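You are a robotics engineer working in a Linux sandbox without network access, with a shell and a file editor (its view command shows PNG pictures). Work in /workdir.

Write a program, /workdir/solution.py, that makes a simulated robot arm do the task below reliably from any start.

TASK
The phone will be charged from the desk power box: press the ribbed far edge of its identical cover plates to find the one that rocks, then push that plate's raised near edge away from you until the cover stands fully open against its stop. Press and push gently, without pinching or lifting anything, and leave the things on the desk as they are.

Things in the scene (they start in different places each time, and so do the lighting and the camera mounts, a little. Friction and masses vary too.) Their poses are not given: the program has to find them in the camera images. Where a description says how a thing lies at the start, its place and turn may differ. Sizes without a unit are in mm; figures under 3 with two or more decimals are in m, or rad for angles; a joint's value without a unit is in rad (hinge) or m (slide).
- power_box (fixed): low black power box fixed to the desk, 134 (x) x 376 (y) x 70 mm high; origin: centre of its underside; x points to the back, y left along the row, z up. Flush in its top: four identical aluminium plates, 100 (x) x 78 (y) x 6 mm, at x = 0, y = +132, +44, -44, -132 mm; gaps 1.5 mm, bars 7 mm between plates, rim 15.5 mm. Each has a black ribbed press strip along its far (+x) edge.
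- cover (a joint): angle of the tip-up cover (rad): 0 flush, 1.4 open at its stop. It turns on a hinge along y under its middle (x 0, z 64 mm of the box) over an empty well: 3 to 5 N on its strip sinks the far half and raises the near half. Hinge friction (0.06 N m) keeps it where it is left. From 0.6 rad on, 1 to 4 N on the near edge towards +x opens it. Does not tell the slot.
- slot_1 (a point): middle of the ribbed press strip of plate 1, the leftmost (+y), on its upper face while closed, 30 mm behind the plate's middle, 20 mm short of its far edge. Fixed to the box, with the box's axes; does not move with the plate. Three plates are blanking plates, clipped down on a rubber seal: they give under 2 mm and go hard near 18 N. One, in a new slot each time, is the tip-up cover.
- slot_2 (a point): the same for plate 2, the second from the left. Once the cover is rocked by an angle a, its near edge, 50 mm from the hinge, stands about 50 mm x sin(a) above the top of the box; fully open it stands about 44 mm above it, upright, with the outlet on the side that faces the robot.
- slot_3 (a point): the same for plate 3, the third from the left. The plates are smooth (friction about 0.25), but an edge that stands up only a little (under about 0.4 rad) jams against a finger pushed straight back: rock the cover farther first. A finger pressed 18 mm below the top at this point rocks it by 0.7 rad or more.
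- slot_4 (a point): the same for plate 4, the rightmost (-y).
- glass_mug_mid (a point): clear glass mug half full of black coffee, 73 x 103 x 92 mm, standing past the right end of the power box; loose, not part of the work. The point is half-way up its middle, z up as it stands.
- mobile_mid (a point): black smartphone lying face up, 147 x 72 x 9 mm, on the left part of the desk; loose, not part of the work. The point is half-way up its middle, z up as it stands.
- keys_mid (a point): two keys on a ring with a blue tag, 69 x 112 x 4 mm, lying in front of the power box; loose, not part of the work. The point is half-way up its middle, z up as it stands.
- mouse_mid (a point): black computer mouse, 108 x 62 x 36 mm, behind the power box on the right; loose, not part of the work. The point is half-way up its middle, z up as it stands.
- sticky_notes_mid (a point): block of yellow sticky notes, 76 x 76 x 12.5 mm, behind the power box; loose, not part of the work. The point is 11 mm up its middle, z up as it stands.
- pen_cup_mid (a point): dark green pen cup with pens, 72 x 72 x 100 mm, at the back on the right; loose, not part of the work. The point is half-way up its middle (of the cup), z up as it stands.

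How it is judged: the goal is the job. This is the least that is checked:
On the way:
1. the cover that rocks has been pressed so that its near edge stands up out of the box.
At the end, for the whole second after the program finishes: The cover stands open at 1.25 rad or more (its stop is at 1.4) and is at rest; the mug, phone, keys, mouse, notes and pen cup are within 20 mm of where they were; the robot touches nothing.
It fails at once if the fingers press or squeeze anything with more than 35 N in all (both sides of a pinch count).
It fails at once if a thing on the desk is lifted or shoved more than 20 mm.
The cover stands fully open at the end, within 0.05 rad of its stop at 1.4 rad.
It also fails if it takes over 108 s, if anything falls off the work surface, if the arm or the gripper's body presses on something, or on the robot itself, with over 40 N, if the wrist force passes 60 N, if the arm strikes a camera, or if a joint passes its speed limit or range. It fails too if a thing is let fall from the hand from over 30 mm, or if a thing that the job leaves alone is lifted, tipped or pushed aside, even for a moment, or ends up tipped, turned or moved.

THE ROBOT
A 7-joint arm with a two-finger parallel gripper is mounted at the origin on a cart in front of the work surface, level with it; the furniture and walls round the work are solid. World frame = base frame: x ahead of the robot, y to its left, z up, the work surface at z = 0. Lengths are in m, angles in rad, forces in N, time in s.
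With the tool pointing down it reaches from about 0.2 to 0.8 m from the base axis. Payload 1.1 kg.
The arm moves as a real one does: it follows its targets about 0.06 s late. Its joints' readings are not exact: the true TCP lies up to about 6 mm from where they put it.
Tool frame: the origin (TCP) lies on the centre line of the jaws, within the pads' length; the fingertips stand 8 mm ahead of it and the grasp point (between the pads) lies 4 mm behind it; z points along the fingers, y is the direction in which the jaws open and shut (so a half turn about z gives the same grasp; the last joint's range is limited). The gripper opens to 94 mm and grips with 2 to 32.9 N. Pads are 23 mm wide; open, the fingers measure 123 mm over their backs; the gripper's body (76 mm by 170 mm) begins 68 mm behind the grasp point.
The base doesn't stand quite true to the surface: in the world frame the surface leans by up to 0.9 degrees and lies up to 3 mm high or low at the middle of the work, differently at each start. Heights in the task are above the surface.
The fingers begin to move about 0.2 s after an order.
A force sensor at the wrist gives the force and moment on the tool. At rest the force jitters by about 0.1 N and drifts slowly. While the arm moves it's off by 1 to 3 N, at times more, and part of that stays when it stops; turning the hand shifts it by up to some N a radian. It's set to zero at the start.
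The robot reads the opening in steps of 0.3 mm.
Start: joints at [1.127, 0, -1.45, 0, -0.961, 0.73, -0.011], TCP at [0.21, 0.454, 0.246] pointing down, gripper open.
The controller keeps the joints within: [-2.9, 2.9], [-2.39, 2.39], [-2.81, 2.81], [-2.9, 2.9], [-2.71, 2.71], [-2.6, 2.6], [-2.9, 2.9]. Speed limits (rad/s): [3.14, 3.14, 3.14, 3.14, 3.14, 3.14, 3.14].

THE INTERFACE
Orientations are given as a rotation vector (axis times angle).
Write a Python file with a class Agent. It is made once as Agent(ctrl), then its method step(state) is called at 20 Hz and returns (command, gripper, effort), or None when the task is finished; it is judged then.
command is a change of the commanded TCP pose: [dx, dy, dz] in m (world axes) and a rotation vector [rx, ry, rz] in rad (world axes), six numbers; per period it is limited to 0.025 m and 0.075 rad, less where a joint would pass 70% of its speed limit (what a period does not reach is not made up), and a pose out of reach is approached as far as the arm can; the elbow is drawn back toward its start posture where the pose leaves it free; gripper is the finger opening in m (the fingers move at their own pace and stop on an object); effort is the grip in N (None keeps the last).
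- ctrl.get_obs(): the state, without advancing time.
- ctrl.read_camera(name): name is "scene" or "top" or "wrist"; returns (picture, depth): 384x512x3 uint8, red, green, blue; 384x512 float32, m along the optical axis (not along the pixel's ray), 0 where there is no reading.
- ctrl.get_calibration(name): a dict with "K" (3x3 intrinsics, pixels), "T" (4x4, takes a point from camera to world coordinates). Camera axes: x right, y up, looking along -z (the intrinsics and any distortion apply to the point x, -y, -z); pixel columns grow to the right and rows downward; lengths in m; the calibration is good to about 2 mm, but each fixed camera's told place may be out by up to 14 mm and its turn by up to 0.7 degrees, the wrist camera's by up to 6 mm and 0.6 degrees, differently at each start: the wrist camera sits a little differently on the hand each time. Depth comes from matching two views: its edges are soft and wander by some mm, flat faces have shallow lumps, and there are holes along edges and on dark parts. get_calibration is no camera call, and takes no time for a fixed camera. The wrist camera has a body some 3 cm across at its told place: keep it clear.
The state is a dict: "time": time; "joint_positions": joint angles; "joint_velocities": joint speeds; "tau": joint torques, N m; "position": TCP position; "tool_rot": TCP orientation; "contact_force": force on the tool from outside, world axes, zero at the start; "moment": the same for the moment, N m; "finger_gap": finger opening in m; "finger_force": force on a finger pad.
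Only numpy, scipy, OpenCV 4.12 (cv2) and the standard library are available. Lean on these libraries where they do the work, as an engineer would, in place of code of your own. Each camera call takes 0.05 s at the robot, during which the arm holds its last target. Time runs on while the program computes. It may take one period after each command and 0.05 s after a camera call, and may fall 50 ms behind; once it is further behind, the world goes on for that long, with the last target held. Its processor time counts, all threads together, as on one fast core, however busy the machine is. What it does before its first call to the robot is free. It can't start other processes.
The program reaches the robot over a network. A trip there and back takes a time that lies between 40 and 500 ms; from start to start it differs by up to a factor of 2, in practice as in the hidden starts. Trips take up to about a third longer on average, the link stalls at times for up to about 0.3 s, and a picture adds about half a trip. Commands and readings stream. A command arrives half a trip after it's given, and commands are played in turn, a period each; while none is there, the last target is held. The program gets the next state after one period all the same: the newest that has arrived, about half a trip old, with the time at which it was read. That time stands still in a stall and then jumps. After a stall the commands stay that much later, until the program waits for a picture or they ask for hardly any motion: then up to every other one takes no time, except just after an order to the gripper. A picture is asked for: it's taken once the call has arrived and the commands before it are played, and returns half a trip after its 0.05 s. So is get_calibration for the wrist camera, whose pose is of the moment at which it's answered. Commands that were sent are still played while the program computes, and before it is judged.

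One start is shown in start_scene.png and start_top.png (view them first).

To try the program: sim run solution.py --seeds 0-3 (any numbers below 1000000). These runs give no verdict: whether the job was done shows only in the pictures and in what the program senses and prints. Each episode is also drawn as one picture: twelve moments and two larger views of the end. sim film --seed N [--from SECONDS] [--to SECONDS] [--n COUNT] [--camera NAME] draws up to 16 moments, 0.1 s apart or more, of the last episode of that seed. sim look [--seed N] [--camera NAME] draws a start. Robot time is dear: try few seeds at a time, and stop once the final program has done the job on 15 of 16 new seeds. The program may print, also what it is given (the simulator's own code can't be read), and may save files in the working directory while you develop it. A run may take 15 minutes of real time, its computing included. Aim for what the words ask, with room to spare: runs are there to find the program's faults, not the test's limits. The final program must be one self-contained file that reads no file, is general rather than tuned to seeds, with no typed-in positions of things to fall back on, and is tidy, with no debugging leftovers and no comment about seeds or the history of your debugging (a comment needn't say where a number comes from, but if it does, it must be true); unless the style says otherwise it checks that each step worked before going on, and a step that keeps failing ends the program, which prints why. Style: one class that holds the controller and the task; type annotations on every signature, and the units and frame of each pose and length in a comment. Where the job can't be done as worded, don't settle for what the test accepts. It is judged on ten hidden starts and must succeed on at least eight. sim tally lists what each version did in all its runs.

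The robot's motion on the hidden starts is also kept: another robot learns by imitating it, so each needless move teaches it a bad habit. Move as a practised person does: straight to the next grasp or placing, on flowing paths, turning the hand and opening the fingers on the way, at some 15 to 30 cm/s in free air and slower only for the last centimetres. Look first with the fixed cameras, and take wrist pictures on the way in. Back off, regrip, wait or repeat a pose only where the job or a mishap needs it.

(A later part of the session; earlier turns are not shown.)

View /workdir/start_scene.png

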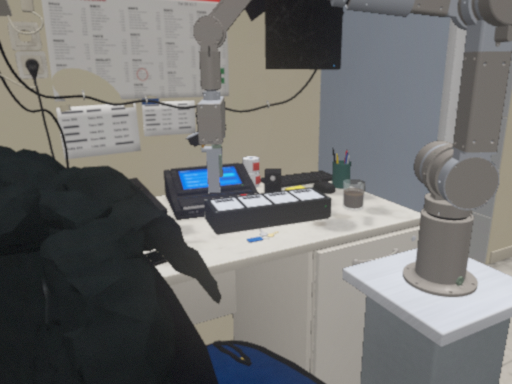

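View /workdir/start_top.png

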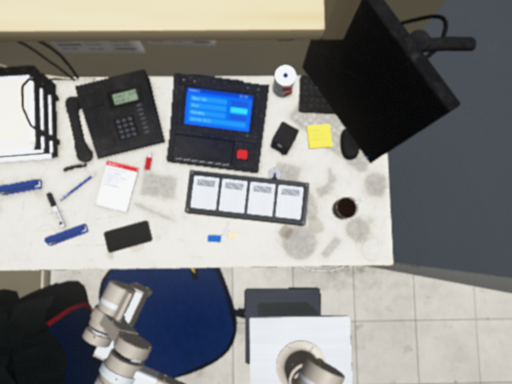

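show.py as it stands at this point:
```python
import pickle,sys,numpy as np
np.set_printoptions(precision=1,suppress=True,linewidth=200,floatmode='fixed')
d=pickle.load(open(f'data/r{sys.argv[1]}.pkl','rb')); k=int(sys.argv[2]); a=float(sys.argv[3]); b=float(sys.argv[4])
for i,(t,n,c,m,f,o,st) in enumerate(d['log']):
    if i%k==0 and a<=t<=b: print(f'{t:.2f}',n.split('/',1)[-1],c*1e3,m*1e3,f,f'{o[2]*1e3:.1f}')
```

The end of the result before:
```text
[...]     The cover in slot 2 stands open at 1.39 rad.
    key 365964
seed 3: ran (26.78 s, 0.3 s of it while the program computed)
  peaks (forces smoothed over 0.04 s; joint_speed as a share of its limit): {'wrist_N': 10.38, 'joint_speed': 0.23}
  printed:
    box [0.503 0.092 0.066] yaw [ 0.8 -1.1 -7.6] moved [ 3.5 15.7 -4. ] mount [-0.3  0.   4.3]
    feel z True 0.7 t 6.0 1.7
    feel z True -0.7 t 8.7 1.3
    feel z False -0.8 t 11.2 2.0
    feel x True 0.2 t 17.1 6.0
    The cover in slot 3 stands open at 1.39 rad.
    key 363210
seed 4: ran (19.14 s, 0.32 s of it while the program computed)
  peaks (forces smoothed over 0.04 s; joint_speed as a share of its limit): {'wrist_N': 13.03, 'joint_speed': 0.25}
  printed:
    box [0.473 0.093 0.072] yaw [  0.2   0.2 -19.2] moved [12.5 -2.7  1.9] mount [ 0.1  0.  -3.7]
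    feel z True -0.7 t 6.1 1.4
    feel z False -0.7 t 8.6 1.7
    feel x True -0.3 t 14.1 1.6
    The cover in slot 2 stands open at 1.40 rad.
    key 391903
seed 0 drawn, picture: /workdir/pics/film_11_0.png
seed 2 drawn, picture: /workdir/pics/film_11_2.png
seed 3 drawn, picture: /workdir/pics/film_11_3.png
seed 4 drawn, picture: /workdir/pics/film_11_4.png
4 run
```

```bash
cd /workdir; python3 show.py 363210 2 5 20.5; echo; python3 show.py 386860 4 16 24
```

```text
5.01 press_strip/glide [-20.0 104.6 122.6] [-33.9  97.6 139.0] [-0.2 -0.1  0.1] 66.0
5.08 press_strip/glide [ -9.7 110.0 109.9] [-33.9  97.6 139.0] [-0.2 -0.2  0.1] 66.0
5.18 press_strip/glide [  2.5 116.5  92.6] [-33.9  97.6 138.9] [-0.2 -0.0  0.0] 66.0
5.30 press_strip/glide [ 15.1 123.1  70.3] [-33.9  97.6 138.9] [-0.3 -0.1  0.0] 66.0
5.39 press_strip/glide [ 24.0 127.8  48.9] [-33.4  97.8 138.7] [-0.2 -0.2  0.4] 66.0
5.49 press_strip/glide [ 28.9 130.4  31.1] [-31.0  99.1 136.4] [ 0.3 -0.5 -0.1] 66.0
5.57 press_strip/glide [ 31.1 131.5  17.6] [-27.3 101.1 132.0] [ 0.7 -0.1  0.7] 66.0
5.67 press_strip/glide [ 31.8 131.9   8.8] [-18.9 105.7 122.5] [ 0.0 -0.1  0.9] 66.0
5.77 press_strip/glide [ 32.0 132.0   4.4] [ -8.1 110.8 108.9] [ 0.0 -0.3  0.8] 66.0
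5.84 press_strip/glide [ 32.0 132.0   2.5] [  1.4 115.3  96.0] [-0.9 -0.9  0.4] 66.0
6.01 press_strip/feel/feel [ 32.0 132.0   1.6] [ 20.8 124.5  59.1] [-1.0 -0.5 -1.8] 66.0
6.11 press_strip/feel/feel [ 32.0 132.0   0.8] [ 28.7 128.3  41.4] [ 0.9 -0.3  0.4] 66.0
6.21 press_strip/feel/feel [ 32.0 132.0   0.0] [ 33.9 130.9  29.6] [ 0.1 -0.8  0.7] 66.0
6.30 press_strip/feel/feel [ 32.0 132.0  -0.8] [ 35.0 132.0  18.9] [0.1 0.3 0.1] 66.0
6.38 press_strip/feel/feel [ 32.0 132.0  -1.6] [ 33.9 132.1  11.4] [-0.0  0.6 -1.3] 66.0
6.47 press_strip/feel/feel [ 32.0 132.0  -2.0] [ 33.0 132.0   6.0] [ 0.2 -0.3 -0.1] 66.0
6.58 press_strip/feel/feel [ 32.0 132.0  -2.0] [ 33.0 132.2   4.1] [0.1 0.3 0.3] 66.0
6.71 press_strip/feel/feel [ 32.0 132.0  -2.0] [ 32.9 132.4   3.1] [0.1 0.4 0.2] 66.0
6.81 press_strip/feel/feel [ 32.0 132.0  -2.0] [ 32.7 132.3   2.0] [0.2 0.2 0.2] 66.0
6.89 press_strip/feel/feel [ 32.0 132.0  -2.2] [ 32.5 132.3   1.1] [ 0.2 -0.1 -0.4] 66.0
6.99 press_strip/feel/feel [ 32.0 132.0  -3.0] [ 32.4 132.2   0.1] [ 0.5 -0.1 -0.2] 66.0
7.09 press_strip/feel/feel [ 32.0 132.0  -3.8] [ 32.4 132.2  -0.7] [-0.0 -0.5  2.7] 66.0
7.20 press_strip/feel/feel [ 32.0 132.0  -4.0] [ 32.3 132.2  -0.7] [-0.3 -0.5  2.9] 66.0
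7.31 press_strip/feel/feel [ 32.0 132.0  -4.1] [ 32.4 132.2  -0.8] [-0.9 -0.9  3.0] 66.0
7.41 press_strip/feel/feel [ 32.0 132.0  -4.1] [ 32.4 132.3  -0.7] [-0.9 -0.7  3.0] 66.0
7.51 press_strip/feel/feel [ 32.0 132.0  -4.1] [ 32.5 132.3  -0.8] [-1.0 -1.0  2.9] 66.0
7.58 press_strip/feel/feel [ 32.0 132.0  -4.1] [ 32.6 132.4  -0.8] [-1.2 -1.1  3.5] 66.0
7.67 press_strip/glide [ 32.0 132.0  -3.1] [ 32.6 132.4  -0.6] [-1.6 -1.2  7.8] 65.3
7.80 press_strip/glide [ 32.0 131.5   1.5] [ 32.7 132.4  -0.9] [-2.3 -1.5  9.6] 65.3
7.87 press_strip/glide [ 32.0 128.0   9.5] [ 32.7 132.4  -0.8] [-2.3 -1.4  9.7] 65.3
7.97 press_strip/glide [ 32.0 119.9  16.2] [ 32.7 132.4  -0.9] [-2.4 -1.3  9.8] 65.3
8.07 press_strip/glide [ 32.0 106.2  20.6] [ 32.7 132.4  -0.9] [-2.5 -1.4  9.8] 65.3
8.18 press_strip/glide [32.0 87.3 22.0] [ 32.7 132.4  -0.9] [-2.6 -1.4  9.7] 65.3
8.28 press_strip/glide [32.0 68.4 20.7] [ 32.7 132.4  -0.9] [-3.0 -1.5  9.8] 65.3
8.38 press_strip/glide [32.0 54.8 16.9] [ 32.7 132.4  -0.9] [-2.9 -1.5  9.7] 65.3
8.46 press_strip/glide [32.0 47.0 11.1] [ 32.6 132.4  -0.9] [-1.2 -0.6  8.6] 65.3
8.59 press_strip/glide [32.0 44.4  5.8] [ 30.8 127.6   4.6] [ 0.2  0.4 -0.4] 65.3
8.69 press_strip/glide [32.0 44.0  3.2] [ 32.6 118.6  14.3] [0.6 1.1 0.5] 65.3
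8.70 press_strip/glide [32.0 44.0  2.0] [ 32.7 117.5  15.1] [0.6 1.0 0.3] 65.3
8.79 press_strip/feel/feel [32.0 44.0  1.2] [ 32.3 102.6  20.8] [-0.4  0.4  0.4] 65.3
8.98 press_strip/feel/feel [32.0 44.0  0.4] [32.3 65.1 21.0] [ 2.3 -1.2 -0.1] 65.3
9.06 press_strip/feel/feel [32.0 44.0 -0.4] [32.3 55.0 18.1] [ 0.6  0.4 -0.3] 65.3
9.19 press_strip/feel/feel [32.0 44.0 -1.2] [31.3 45.2 10.8] [ 0.4 -0.4  0.1] 65.3
9.31 press_strip/feel/feel [32.0 44.0 -2.0] [31.1 43.5  7.3] [-0.2 -0.6  0.1] 65.3
9.41 press_strip/feel/feel [32.0 44.0 -2.8] [32.5 44.1  6.8] [ 0.0 -0.1 -0.1] 65.3
9.50 press_strip/feel/feel [32.0 44.0 -3.0] [32.8 44.2  5.4] [ 0.6 -0.5  0.6] 65.3
9.57 press_strip/feel/feel [32.0 44.0 -3.0] [32.6 44.1  4.0] [ 0.6 -0.5  0.5] 65.3
9.61 press_strip/feel/feel [32.0 44.0 -3.0] [32.5 44.1  3.2] [ 0.1 -0.2  0.1] 65.3
9.71 press_strip/feel/feel [32.0 44.0 -3.0] [32.4 44.0  1.8] [ 0.1 -0.2  0.1] 65.3
9.87 press_strip/feel/feel [32.0 44.0 -3.0] [32.4 44.0  0.7] [-0.8 -0.2  4.2] 65.3
9.97 press_strip/feel/feel [32.0 44.0 -3.0] [32.4 44.0  0.4] [-1.7 -0.7  6.4] 65.3
10.08 press_strip/glide [32.0 43.9 -1.4] [32.4 44.0 -0.6] [-2.6 -0.5  8.9] 66.0
10.18 press_strip/glide [32.0 42.3  5.4] [32.4 44.0 -0.7] [-2.7 -0.6  9.7] 66.0
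10.28 press_strip/glide [32.0 36.5 13.1] [32.4 44.0 -0.7] [-2.8 -0.6  9.7] 66.0
10.38 press_strip/glide [32.0 25.8 18.7] [32.4 44.0 -0.7] [-2.7 -0.7  9.7] 66.0
10.51 press_strip/glide [32.0  9.4 21.7] [32.4 44.0 -0.7] [-2.7 -0.7  9.7] 66.0
10.61 press_strip/glide [ 32.0 -10.8  21.7] [32.4 44.0 -0.7] [-2.6 -0.6  9.7] 66.0
10.71 press_strip/glide [ 32.0 -27.1  19.1] [32.4 44.0 -0.7] [-2.8 -0.6  9.8] 66.0
10.80 press_strip/glide [ 32.0 -37.8  14.2] [32.4 44.0 -0.7] [-0.8  0.2  8.6] 66.0
10.88 press_strip/glide [ 32.0 -42.8   8.1] [31.9 43.2  0.7] [ 0.6  0.3 -0.8] 66.0
10.97 press_strip/glide [ 32.0 -43.8   4.3] [29.8 36.8  7.1] [ 0.6  0.3 -0.5] 66.0
11.07 press_strip/glide [ 32.0 -44.0   2.5] [32.2 27.0 16.2] [ 0.5  1.2 -0.6] 66.0
11.20 press_strip/feel/feel [ 32.0 -44.0   1.6] [33.7  3.9 23.8] [0.4 1.5 0.5] 66.0
11.30 press_strip/feel/feel [ 32.0 -44.0   0.8] [ 33.5 -16.3  23.0] [-0.0 -0.9 -1.0] 66.0
11.33 press_strip/feel/feel [ 32.0 -44.0   0.0] [ 33.5 -22.0  22.1] [-0.4 -0.3  0.3] 66.0
11.43 press_strip/feel/feel [ 32.0 -44.0  -0.8] [ 33.0 -35.3  17.5] [ 0.3 -0.2  0.3] 66.0
11.54 press_strip/feel/feel [ 32.0 -44.0  -1.6] [ 31.4 -42.4  12.0] [-0.1 -0.2  0.1] 66.0
11.67 press_strip/feel/feel [ 32.0 -44.0  -2.4] [ 32.1 -43.9   8.4] [ 0.4 -0.2 -0.4] 66.0
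11.76 press_strip/feel/feel [ 32.0 -44.0  -3.0] [ 32.6 -43.8   6.3] [ 0.3 -0.1 -0.4] 66.0
11.86 press_strip/feel/feel [ 32.0 -44.0  -3.0] [ 32.5 -43.8   4.3] [ 0.4  0.1 -0.6] 66.0
11.96 press_strip/feel/feel [ 32.0 -44.0  -3.0] [ 32.4 -43.9   2.7] [ 0.5  0.5 -0.6] 66.0
12.08 press_strip/feel/feel [ 32.0 -44.0  -3.0] [ 32.3 -43.9   1.2] [ 0.2 -0.0 -0.2] 66.0
12.18 press_strip/feel/feel [ 32.0 -44.0  -3.0] [ 32.4 -43.9   0.7] [-0.0 -0.1  2.6] 66.0
12.27 press_strip/feel/feel [ 32.0 -44.0  -3.3] [ 32.5 -43.9   0.0] [-0.3 -0.5  2.9] 66.0
12.39 press_strip/feel/feel [ 32.0 -44.0  -4.1] [ 32.8 -43.9  -1.3] [ 0.4 -0.5  3.0] 66.0
12.47 press_strip/feel/feel [ 32.0 -44.0  -4.9] [ 32.9 -43.9  -1.9] [ 0.7 -1.0  2.6] 66.0
12.57 press_strip/feel/feel [ 32.0 -44.0  -5.3] [ 32.9 -43.9  -2.0] [ 0.9 -0.7  2.7] 66.0
12.68 press_strip/feel/feel [ 32.0 -44.0  -5.3] [ 32.9 -43.9  -2.0] [ 1.0 -0.8  2.6] 66.0
12.76 press_strip/feel/feel [ 32.0 -44.0  -5.3] [ 32.8 -43.9  -2.0] [ 1.0 -0.7  2.7] 66.0
12.85 press_strip/feel/feel [ 32.0 -44.0  -5.3] [ 32.8 -43.9  -2.0] [ 1.4 -0.8  2.6] 66.0
12.90 press_strip/feel/feel [ 32.0 -44.0  -5.3] [ 32.8 -43.9  -2.0] [ 1.7 -0.4  2.6] 66.0
12.99 press_strip/feel/feel [ 32.0 -44.0  -5.6] [ 32.8 -43.9  -2.3] [ 1.8 -0.5  2.5] 66.0
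13.19 rock/glide [ 32.0 -44.0  -7.6] [ 32.9 -43.9  -4.9] [ 2.5 -0.4  2.6] 66.8
13.28 rock/glide [ 32.0 -44.0 -11.0] [ 32.7 -43.9  -5.3] [ 2.3 -0.3  2.6] 66.8
13.33 rock/glide [ 32.0 -44.0 -14.3] [ 32.7 -43.9  -5.4] [2.3 0.1 2.5] 66.8
13.41 rock/glide [ 32.0 -44.0 -17.3] [ 32.7 -44.0  -5.4] [2.4 0.0 2.4] 66.8
13.54 rock/glide [ 32.0 -44.0 -18.8] [ 32.7 -44.0  -5.4] [2.2 0.1 2.3] 66.8
13.70 rock/glide [ 32.0 -44.0 -19.5] [ 32.6 -44.0  -5.5] [2.5 0.3 2.6] 66.8
13.80 rock/glide [ 32.0 -44.0 -19.8] [ 32.4 -44.0  -5.7] [2.4 0.1 3.0] 66.8
13.90 rock/glide [ 32.0 -44.0 -19.9] [ 32.2 -44.1  -6.7] [2.2 0.2 3.0] 66.8
14.01 rock/glide [ 32.0 -44.0 -19.9] [ 31.9 -44.1  -9.9] [1.1 1.0 3.9] 66.8
14.11 rock/glide [ 32.0 -44.0 -20.0] [ 31.3 -44.3 -13.9] [0.3 0.5 3.3] 66.8
14.21 rock/glide [ 32.0 -44.0 -20.0] [ 31.3 -44.4 -17.3] [ 1.1 -0.1  2.6] 66.8
14.31 rock/go_in_front/glide [ 32.0 -44.0 -17.6] [ 31.4 -44.4 -18.8] [1.4 0.1 1.8] 66.8
14.36 rock/go_in_front/glide [ 31.8 -44.0 -10.3] [ 31.6 -44.4 -19.1] [ 1.3 -0.2  2.0] 66.8
14.46 rock/go_in_front/glide [ 30.9 -44.0   1.7] [ 31.8 -44.3 -19.3] [ 1.2 -0.2  1.7] 66.8
14.59 rock/go_in_front/glide [ 28.2 -44.0  18.1] [ 31.8 -44.2 -19.3] [ 1.6 -1.0  1.3] 66.8
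14.70 rock/go_in_front/glide [ 22.6 -44.0  34.8] [ 31.9 -43.6 -19.3] [ 0.6 -0.3  0.5] 66.8
14.80 rock/go_in_front/glide [ 13.8 -44.0  48.3] [ 31.9 -43.4 -19.3] [ 0.7 -0.5  0.3] 66.8
14.90 rock/go_in_front/glide [  2.7 -44.0  57.1] [ 31.9 -43.4 -19.3] [ 0.6 -0.6  0.2] 66.8
14.93 rock/go_in_front/glide [-11.3 -44.0  61.8] [ 31.8 -43.4 -19.3] [ 1.6 -0.3  0.4] 66.8
14.93 rock/go_in_front/glide [-28.5 -44.0  62.7] [ 31.8 -43.4 -19.3] [ 1.6 -0.3  0.4] 66.8
15.16 rock/go_in_front/glide [-45.8 -44.0  61.2] [ 25.8 -44.4  -9.0] [0.5 0.4 0.6] 66.8
15.28 rock/go_in_front/glide [-58.6 -44.0  56.7] [ 26.1 -44.1  14.5] [-0.6 -0.5 -0.2] 66.8
15.40 rock/go_in_front/glide [-65.5 -44.0  50.0] [ 27.3 -43.6  30.3] [1.0 0.5 0.6] 66.8
15.50 rock/go_in_front/glide [-68.0 -44.0  41.1] [ 23.6 -43.8  32.9] [ 1.4  0.2 -1.4] 66.8
15.61 rock/go_in_front/glide [-67.0 -44.0  28.6] [ 17.1 -42.9  50.3] [ 1.2  0.3 -0.1] 66.8
15.68 rock/go_in_front/glide [-63.5 -44.0  19.6] [ 11.9 -42.3  59.3] [1.9 0.7 0.5] 66.8
15.78 rock/go_in_front/glide [-58.1 -44.0  16.2] [ -1.7 -42.4  66.2] [ 1.2  0.0 -0.3] 66.8
15.85 push_edge/glide [-54.3 -44.0  16.1] [-13.8 -42.5  68.0] [-0.1 -0.3 -1.3] 66.8
15.98 push_edge/glide [-51.0 -44.0  16.6] [-37.6 -42.4  67.4] [ 1.3 -1.6 -0.6] 66.8
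16.08 push_edge/glide [-47.8 -44.0  17.8] [-52.4 -42.3  64.2] [-0.9  0.2 -1.8] 66.8
16.19 push_edge/glide [-45.0 -44.0  19.6] [-61.5 -42.1  57.6] [ 0.5 -0.7  0.1] 66.8
16.27 push_edge/glide [-42.5 -44.0  21.8] [-66.5 -42.6  49.3] [ 0.7 -0.3 -0.3] 66.8
16.38 push_edge/glide [-40.4 -44.0  24.5] [-67.0 -42.6  39.1] [-0.1 -0.9  0.9] 66.8
16.45 push_edge/glide [-38.4 -44.0  27.2] [-65.3 -42.4  29.3] [-0.1  0.2 -0.5] 66.8
16.55 push_edge/glide [-36.1 -44.0  29.6] [-63.0 -42.0  19.0] [ 0.8 -0.2 -0.8] 66.8
16.65 push_edge/glide [-33.4 -44.0  31.7] [-61.4 -41.6  12.8] [-0.5 -0.4 -0.4] 66.8
16.78 push_edge/glide [-30.4 -44.0  33.1] [-54.3 -41.0  14.9] [ 0.5  0.1 -0.4] 66.8
16.90 push_edge/glide [-27.2 -44.0  33.9] [-49.1 -41.7  17.7] [-0.1  0.6 -0.3] 66.8
16.98 push_edge/glide [-25.5 -44.0  34.0] [-46.2 -42.3  19.4] [ 0.1 -0.1 -0.2] 66.8
17.08 push_edge/feel/feel [-24.6 -44.0  34.0] [-44.0 -42.9  21.5] [-1.0  1.2  0.1] 66.8
17.19 push_edge/feel/feel [-23.8 -44.0  34.0] [-41.4 -43.1  24.2] [-0.5  0.7 -0.8] 66.8
17.25 push_edge/feel/feel [-23.0 -44.0  34.0] [-39.9 -43.2  26.0] [-0.6 -0.4 -1.4] 66.8
17.33 push_edge/feel/feel [-22.2 -44.0  34.0] [-37.9 -43.2  28.5] [-0.9 -0.3 -0.7] 66.8
17.40 push_edge/feel/feel [-21.4 -44.0  34.0] [-36.2 -43.4  30.2] [-1.2  0.2 -0.9] 66.8
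17.49 push_edge/feel/feel [-20.6 -44.0  34.0] [-33.9 -43.7  32.2] [-1.0  0.2 -1.3] 66.8
17.71 push_edge/feel/feel [-20.0 -44.0  34.0] [-27.3 -43.7  34.9] [-0.6  0.5  1.2] 66.8
17.81 push_edge/feel/feel [-20.0 -44.0  34.0] [-25.1 -43.7  34.9] [-1.1  0.3  0.7] 66.8
17.88 push_edge/feel/feel [-20.0 -44.0  34.0] [-24.5 -43.7  34.8] [-1.1  0.3  0.3] 66.8
18.00 push_edge/feel/feel [-20.0 -44.0  34.0] [-23.7 -43.7  34.8] [-0.8  0.1  0.6] 66.8
18.10 push_edge/feel/feel [-19.6 -44.0  34.0] [-22.9 -43.7  34.9] [-1.5 -0.1  0.6] 66.8
18.21 push_edge/feel/feel [-18.8 -44.0  34.0] [-22.0 -43.7  34.9] [-0.5 -0.4  0.8] 66.8
18.30 push_edge/feel/feel [-18.0 -44.0  34.0] [-21.3 -43.7  34.8] [-0.5  0.2  0.7] 66.8
18.40 push_edge/feel/feel [-17.2 -44.0  34.0] [-20.5 -43.7  34.8] [-0.8 -0.3  0.6] 66.8
18.51 push_edge/feel/feel [-16.5 -44.0  34.0] [-19.8 -43.7  34.8] [-0.9 -0.2  0.7] 66.8
18.61 push_edge/feel/feel [-16.5 -44.0  34.0] [-19.8 -43.7  34.8] [-0.9 -0.2  0.5] 66.8
18.70 push_edge/feel/feel [-16.5 -44.0  34.0] [-19.8 -43.7  34.8] [-1.0 -0.1  0.4] 66.8
18.75 push_edge/feel/feel [-16.5 -44.0  34.0] [-19.9 -43.7  34.8] [-0.9 -0.3  0.4] 66.8
18.88 push_edge/feel/feel [-16.5 -44.0  34.0] [-19.8 -43.7  34.7] [-2.5 -0.3  1.3] 66.8
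18.98 push_edge/feel/feel [-16.4 -44.0  34.0] [-19.7 -43.6  34.5] [-4.4 -0.4  2.2] 66.8
19.07 push_edge/feel/feel [-16.3 -44.0  34.0] [-19.6 -43.8  34.3] [-6.1  1.4  2.5] 66.8
19.16 push_edge/feel/feel [-16.3 -44.0  34.0] [-19.6 -44.0  34.1] [-7.3  1.7  2.7] 66.8
19.26 push_edge/feel/feel [-16.3 -44.0  34.0] [-19.6 -44.0  34.0] [-8.0  1.5  3.4] 66.8
19.35 push_edge/feel/feel [-16.3 -44.0  34.0] [-19.6 -44.0  34.0] [-8.0  1.5  3.3] 66.8
19.45 push_edge/feel/feel [-16.3 -44.0  34.0] [-19.6 -44.0  34.0] [-7.9  1.4  3.3] 66.8
19.55 push_edge/feel/feel [-16.3 -44.0  34.0] [-19.6 -44.0  33.9] [-7.9  1.5  3.3] 66.8
19.65 push_edge/feel/feel [-16.3 -44.0  34.0] [-19.6 -44.0  34.0] [-7.8  1.5  3.4] 66.8
19.79 push_edge/feel/feel [-16.3 -44.0  34.0] [-19.6 -44.0  33.9] [-7.9  1.5  3.5] 66.8
19.91 push_edge/feel/feel [-16.3 -44.0  34.0] [-19.6 -44.0  33.9] [-7.9  1.6  3.3] 66.8
20.01 push_edge/feel/feel [-16.3 -44.0  34.0] [-19.6 -44.0  34.0] [-7.9  1.6  3.4] 66.8
20.06 push_edge/feel/feel [-16.3 -44.0  34.0] [-19.6 -44.0  33.9] [-8.0  1.6  3.4] 66.8
20.15 push_edge/feel/feel [-16.3 -44.0  34.0] [-19.6 -44.0  33.9] [-8.0  1.5  3.3] 66.8
20.24 push_edge/feel/feel [-16.3 -44.0  34.0] [-19.6 -44.0  33.9] [-8.0  1.7  3.3] 66.8
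20.34 push_edge/feel/feel [-16.3 -44.0  34.0] [-19.6 -44.0  34.0] [-7.9  1.5  3.4] 66.8
20.50 push_edge/feel/feel [-16.3 -44.0  34.0] [-19.6 -44.0  33.9] [-8.0  1.6  3.3] 66.8

16.06 push_edge/glide [-46.4 -44.0  18.6] [-65.7 -42.6  49.8] [0.9 0.0 0.7] 72.4
16.23 push_edge/glide [-41.4 -44.0  23.1] [-66.5 -42.7  30.4] [ 0.2 -0.1 -0.3] 72.4
16.35 push_edge/glide [-37.3 -44.0  28.4] [-63.4 -41.6  19.1] [ 0.5 -0.5  0.4] 72.4
16.67 push_edge/glide [-31.9 -44.0  32.5] [-50.6 -42.4  16.6] [-0.2  0.5  0.6] 72.4
16.84 push_edge/glide [-26.2 -44.0  34.0] [-45.3 -43.2  20.4] [-1.1  1.1 -0.1] 72.4
17.04 push_edge/feel/feel [-24.2 -44.0  34.0] [-40.5 -43.4  25.7] [-1.0 -0.3  0.4] 72.4
17.23 push_edge/feel/feel [-22.6 -44.0  34.0] [-35.5 -43.5  31.0] [-0.8 -0.1 -0.4] 72.4
17.47 push_edge/feel/feel [-21.0 -44.0  34.0] [-28.4 -43.6  34.6] [-1.3 -0.2  0.4] 72.4
17.67 push_edge/feel/feel [-20.0 -44.0  34.0] [-24.6 -43.6  34.9] [-1.8  0.0  0.4] 72.4
17.82 push_edge/feel/feel [-20.0 -44.0  34.0] [-23.6 -43.7  34.8] [-1.5  0.2  0.7] 72.4
18.07 push_edge/feel/feel [-18.4 -44.0  34.0] [-21.6 -43.7  34.8] [-1.3  0.6  1.0] 72.4
18.26 push_edge/feel/feel [-17.0 -44.0  34.0] [-20.3 -43.7  34.8] [-2.2  0.6  1.1] 72.4
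18.38 push_edge/feel/feel [-17.0 -44.0  34.0] [-20.3 -43.8  34.6] [-2.6  0.4  1.3] 72.4
18.67 push_edge/feel/feel [-16.9 -44.0  34.0] [-20.2 -43.8  34.6] [-6.0  1.6  2.4] 72.4
18.79 push_edge/feel/feel [-16.9 -44.0  34.0] [-20.2 -44.1  34.3] [-7.5  2.4  3.1] 72.4
19.05 push_edge/feel/feel [-16.8 -44.0  34.0] [-20.1 -44.3  34.1] [-8.5  2.4  3.8] 72.4
19.20 push_edge/feel/feel [-16.8 -44.0  34.0] [-20.1 -44.3  34.1] [-8.5  2.4  3.7] 72.4
19.44 push_edge/feel/feel [-16.8 -44.0  34.0] [-20.1 -44.3  34.1] [-8.7  2.5  3.7] 72.4
19.65 push_edge/feel/feel [-16.8 -44.0  34.0] [-20.1 -44.3  34.1] [-8.6  2.4  3.7] 72.4
19.85 push_edge/feel/feel [-16.8 -44.0  34.0] [-20.1 -44.3  34.1] [-8.7  2.4  3.7] 72.4
20.01 push_edge/feel/feel [-16.8 -44.0  34.0] [-20.1 -44.2  34.1] [-8.7  2.5  3.6] 72.4
20.26 push_edge/feel/feel [-16.8 -44.0  34.0] [-20.1 -44.3  34.1] [-8.6  2.6  3.8] 72.4
20.44 push_edge/feel/feel [-16.8 -44.0  34.0] [-20.1 -44.3  34.1] [-8.5  2.6  3.7] 72.4
20.66 push_edge/feel/feel [-16.8 -44.0  34.0] [-20.1 -44.3  34.1] [-8.6  2.5  3.7] 72.4
20.84 push_edge/feel/feel [-16.8 -44.0  34.0] [-20.1 -44.3  34.1] [-8.5  2.4  3.7] 72.4
21.02 push_edge/feel/feel [-16.8 -44.0  34.0] [-20.1 -44.3  34.1] [-8.6  2.6  3.7] 72.4
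21.26 push_edge/feel/feel [-16.8 -44.0  34.0] [-20.1 -44.3  34.1] [-8.6  2.5  3.7] 72.4
21.44 push_edge/feel/feel [-16.8 -44.0  34.0] [-20.1 -44.3  34.1] [-8.6  2.5  3.8] 72.4
21.66 push_edge/feel/feel [-16.8 -44.0  34.0] [-20.1 -44.3  34.1] [-8.6  2.5  3.7] 72.4
21.83 push_edge/feel/feel [-16.8 -44.0  34.0] [-20.1 -44.3  34.1] [-8.6  2.6  3.7] 72.4
22.00 push_edge/feel/feel [-16.8 -44.0  34.0] [-20.1 -44.3  34.1] [-8.7  2.5  3.8] 72.4
22.15 push_edge/feel/feel [-16.8 -44.0  34.0] [-20.1 -44.3  34.1] [-8.7  2.6  3.7] 72.4
22.43 push_edge/feel/feel [-16.8 -44.0  34.0] [-20.1 -44.3  34.1] [-8.5  2.6  3.8] 72.4
22.67 push_edge/feel/feel [-16.8 -44.0  34.0] [-20.1 -44.3  34.1] [-8.7  2.4  3.8] 72.4
22.76 push_edge/glide [-22.4 -44.0  34.4] [-20.1 -44.3  34.1] [-8.8  2.6  3.8] 72.4
23.05 push_edge/glide [-39.3 -44.0  45.1] [-20.1 -44.3  34.1] [-8.7  2.5  3.9] 72.4
23.25 push_edge/glide [-45.6 -44.0  66.5] [-20.1 -44.3  34.1] [-8.6  2.6  3.7] 72.4
23.46 push_edge/glide [-46.0 -44.0  73.4] [-20.1 -44.3  34.3] [-7.6  2.6 -2.5] 72.4
23.64 push_edge/glide [-46.0 -44.0  74.7] [-24.3 -45.1  39.2] [ 0.0  0.1 -0.6] 72.4
23.80 push_edge/glide [-46.0 -44.0  75.0] [-39.6 -44.9  52.2] [0.9 1.2 0.3] 72.4
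```

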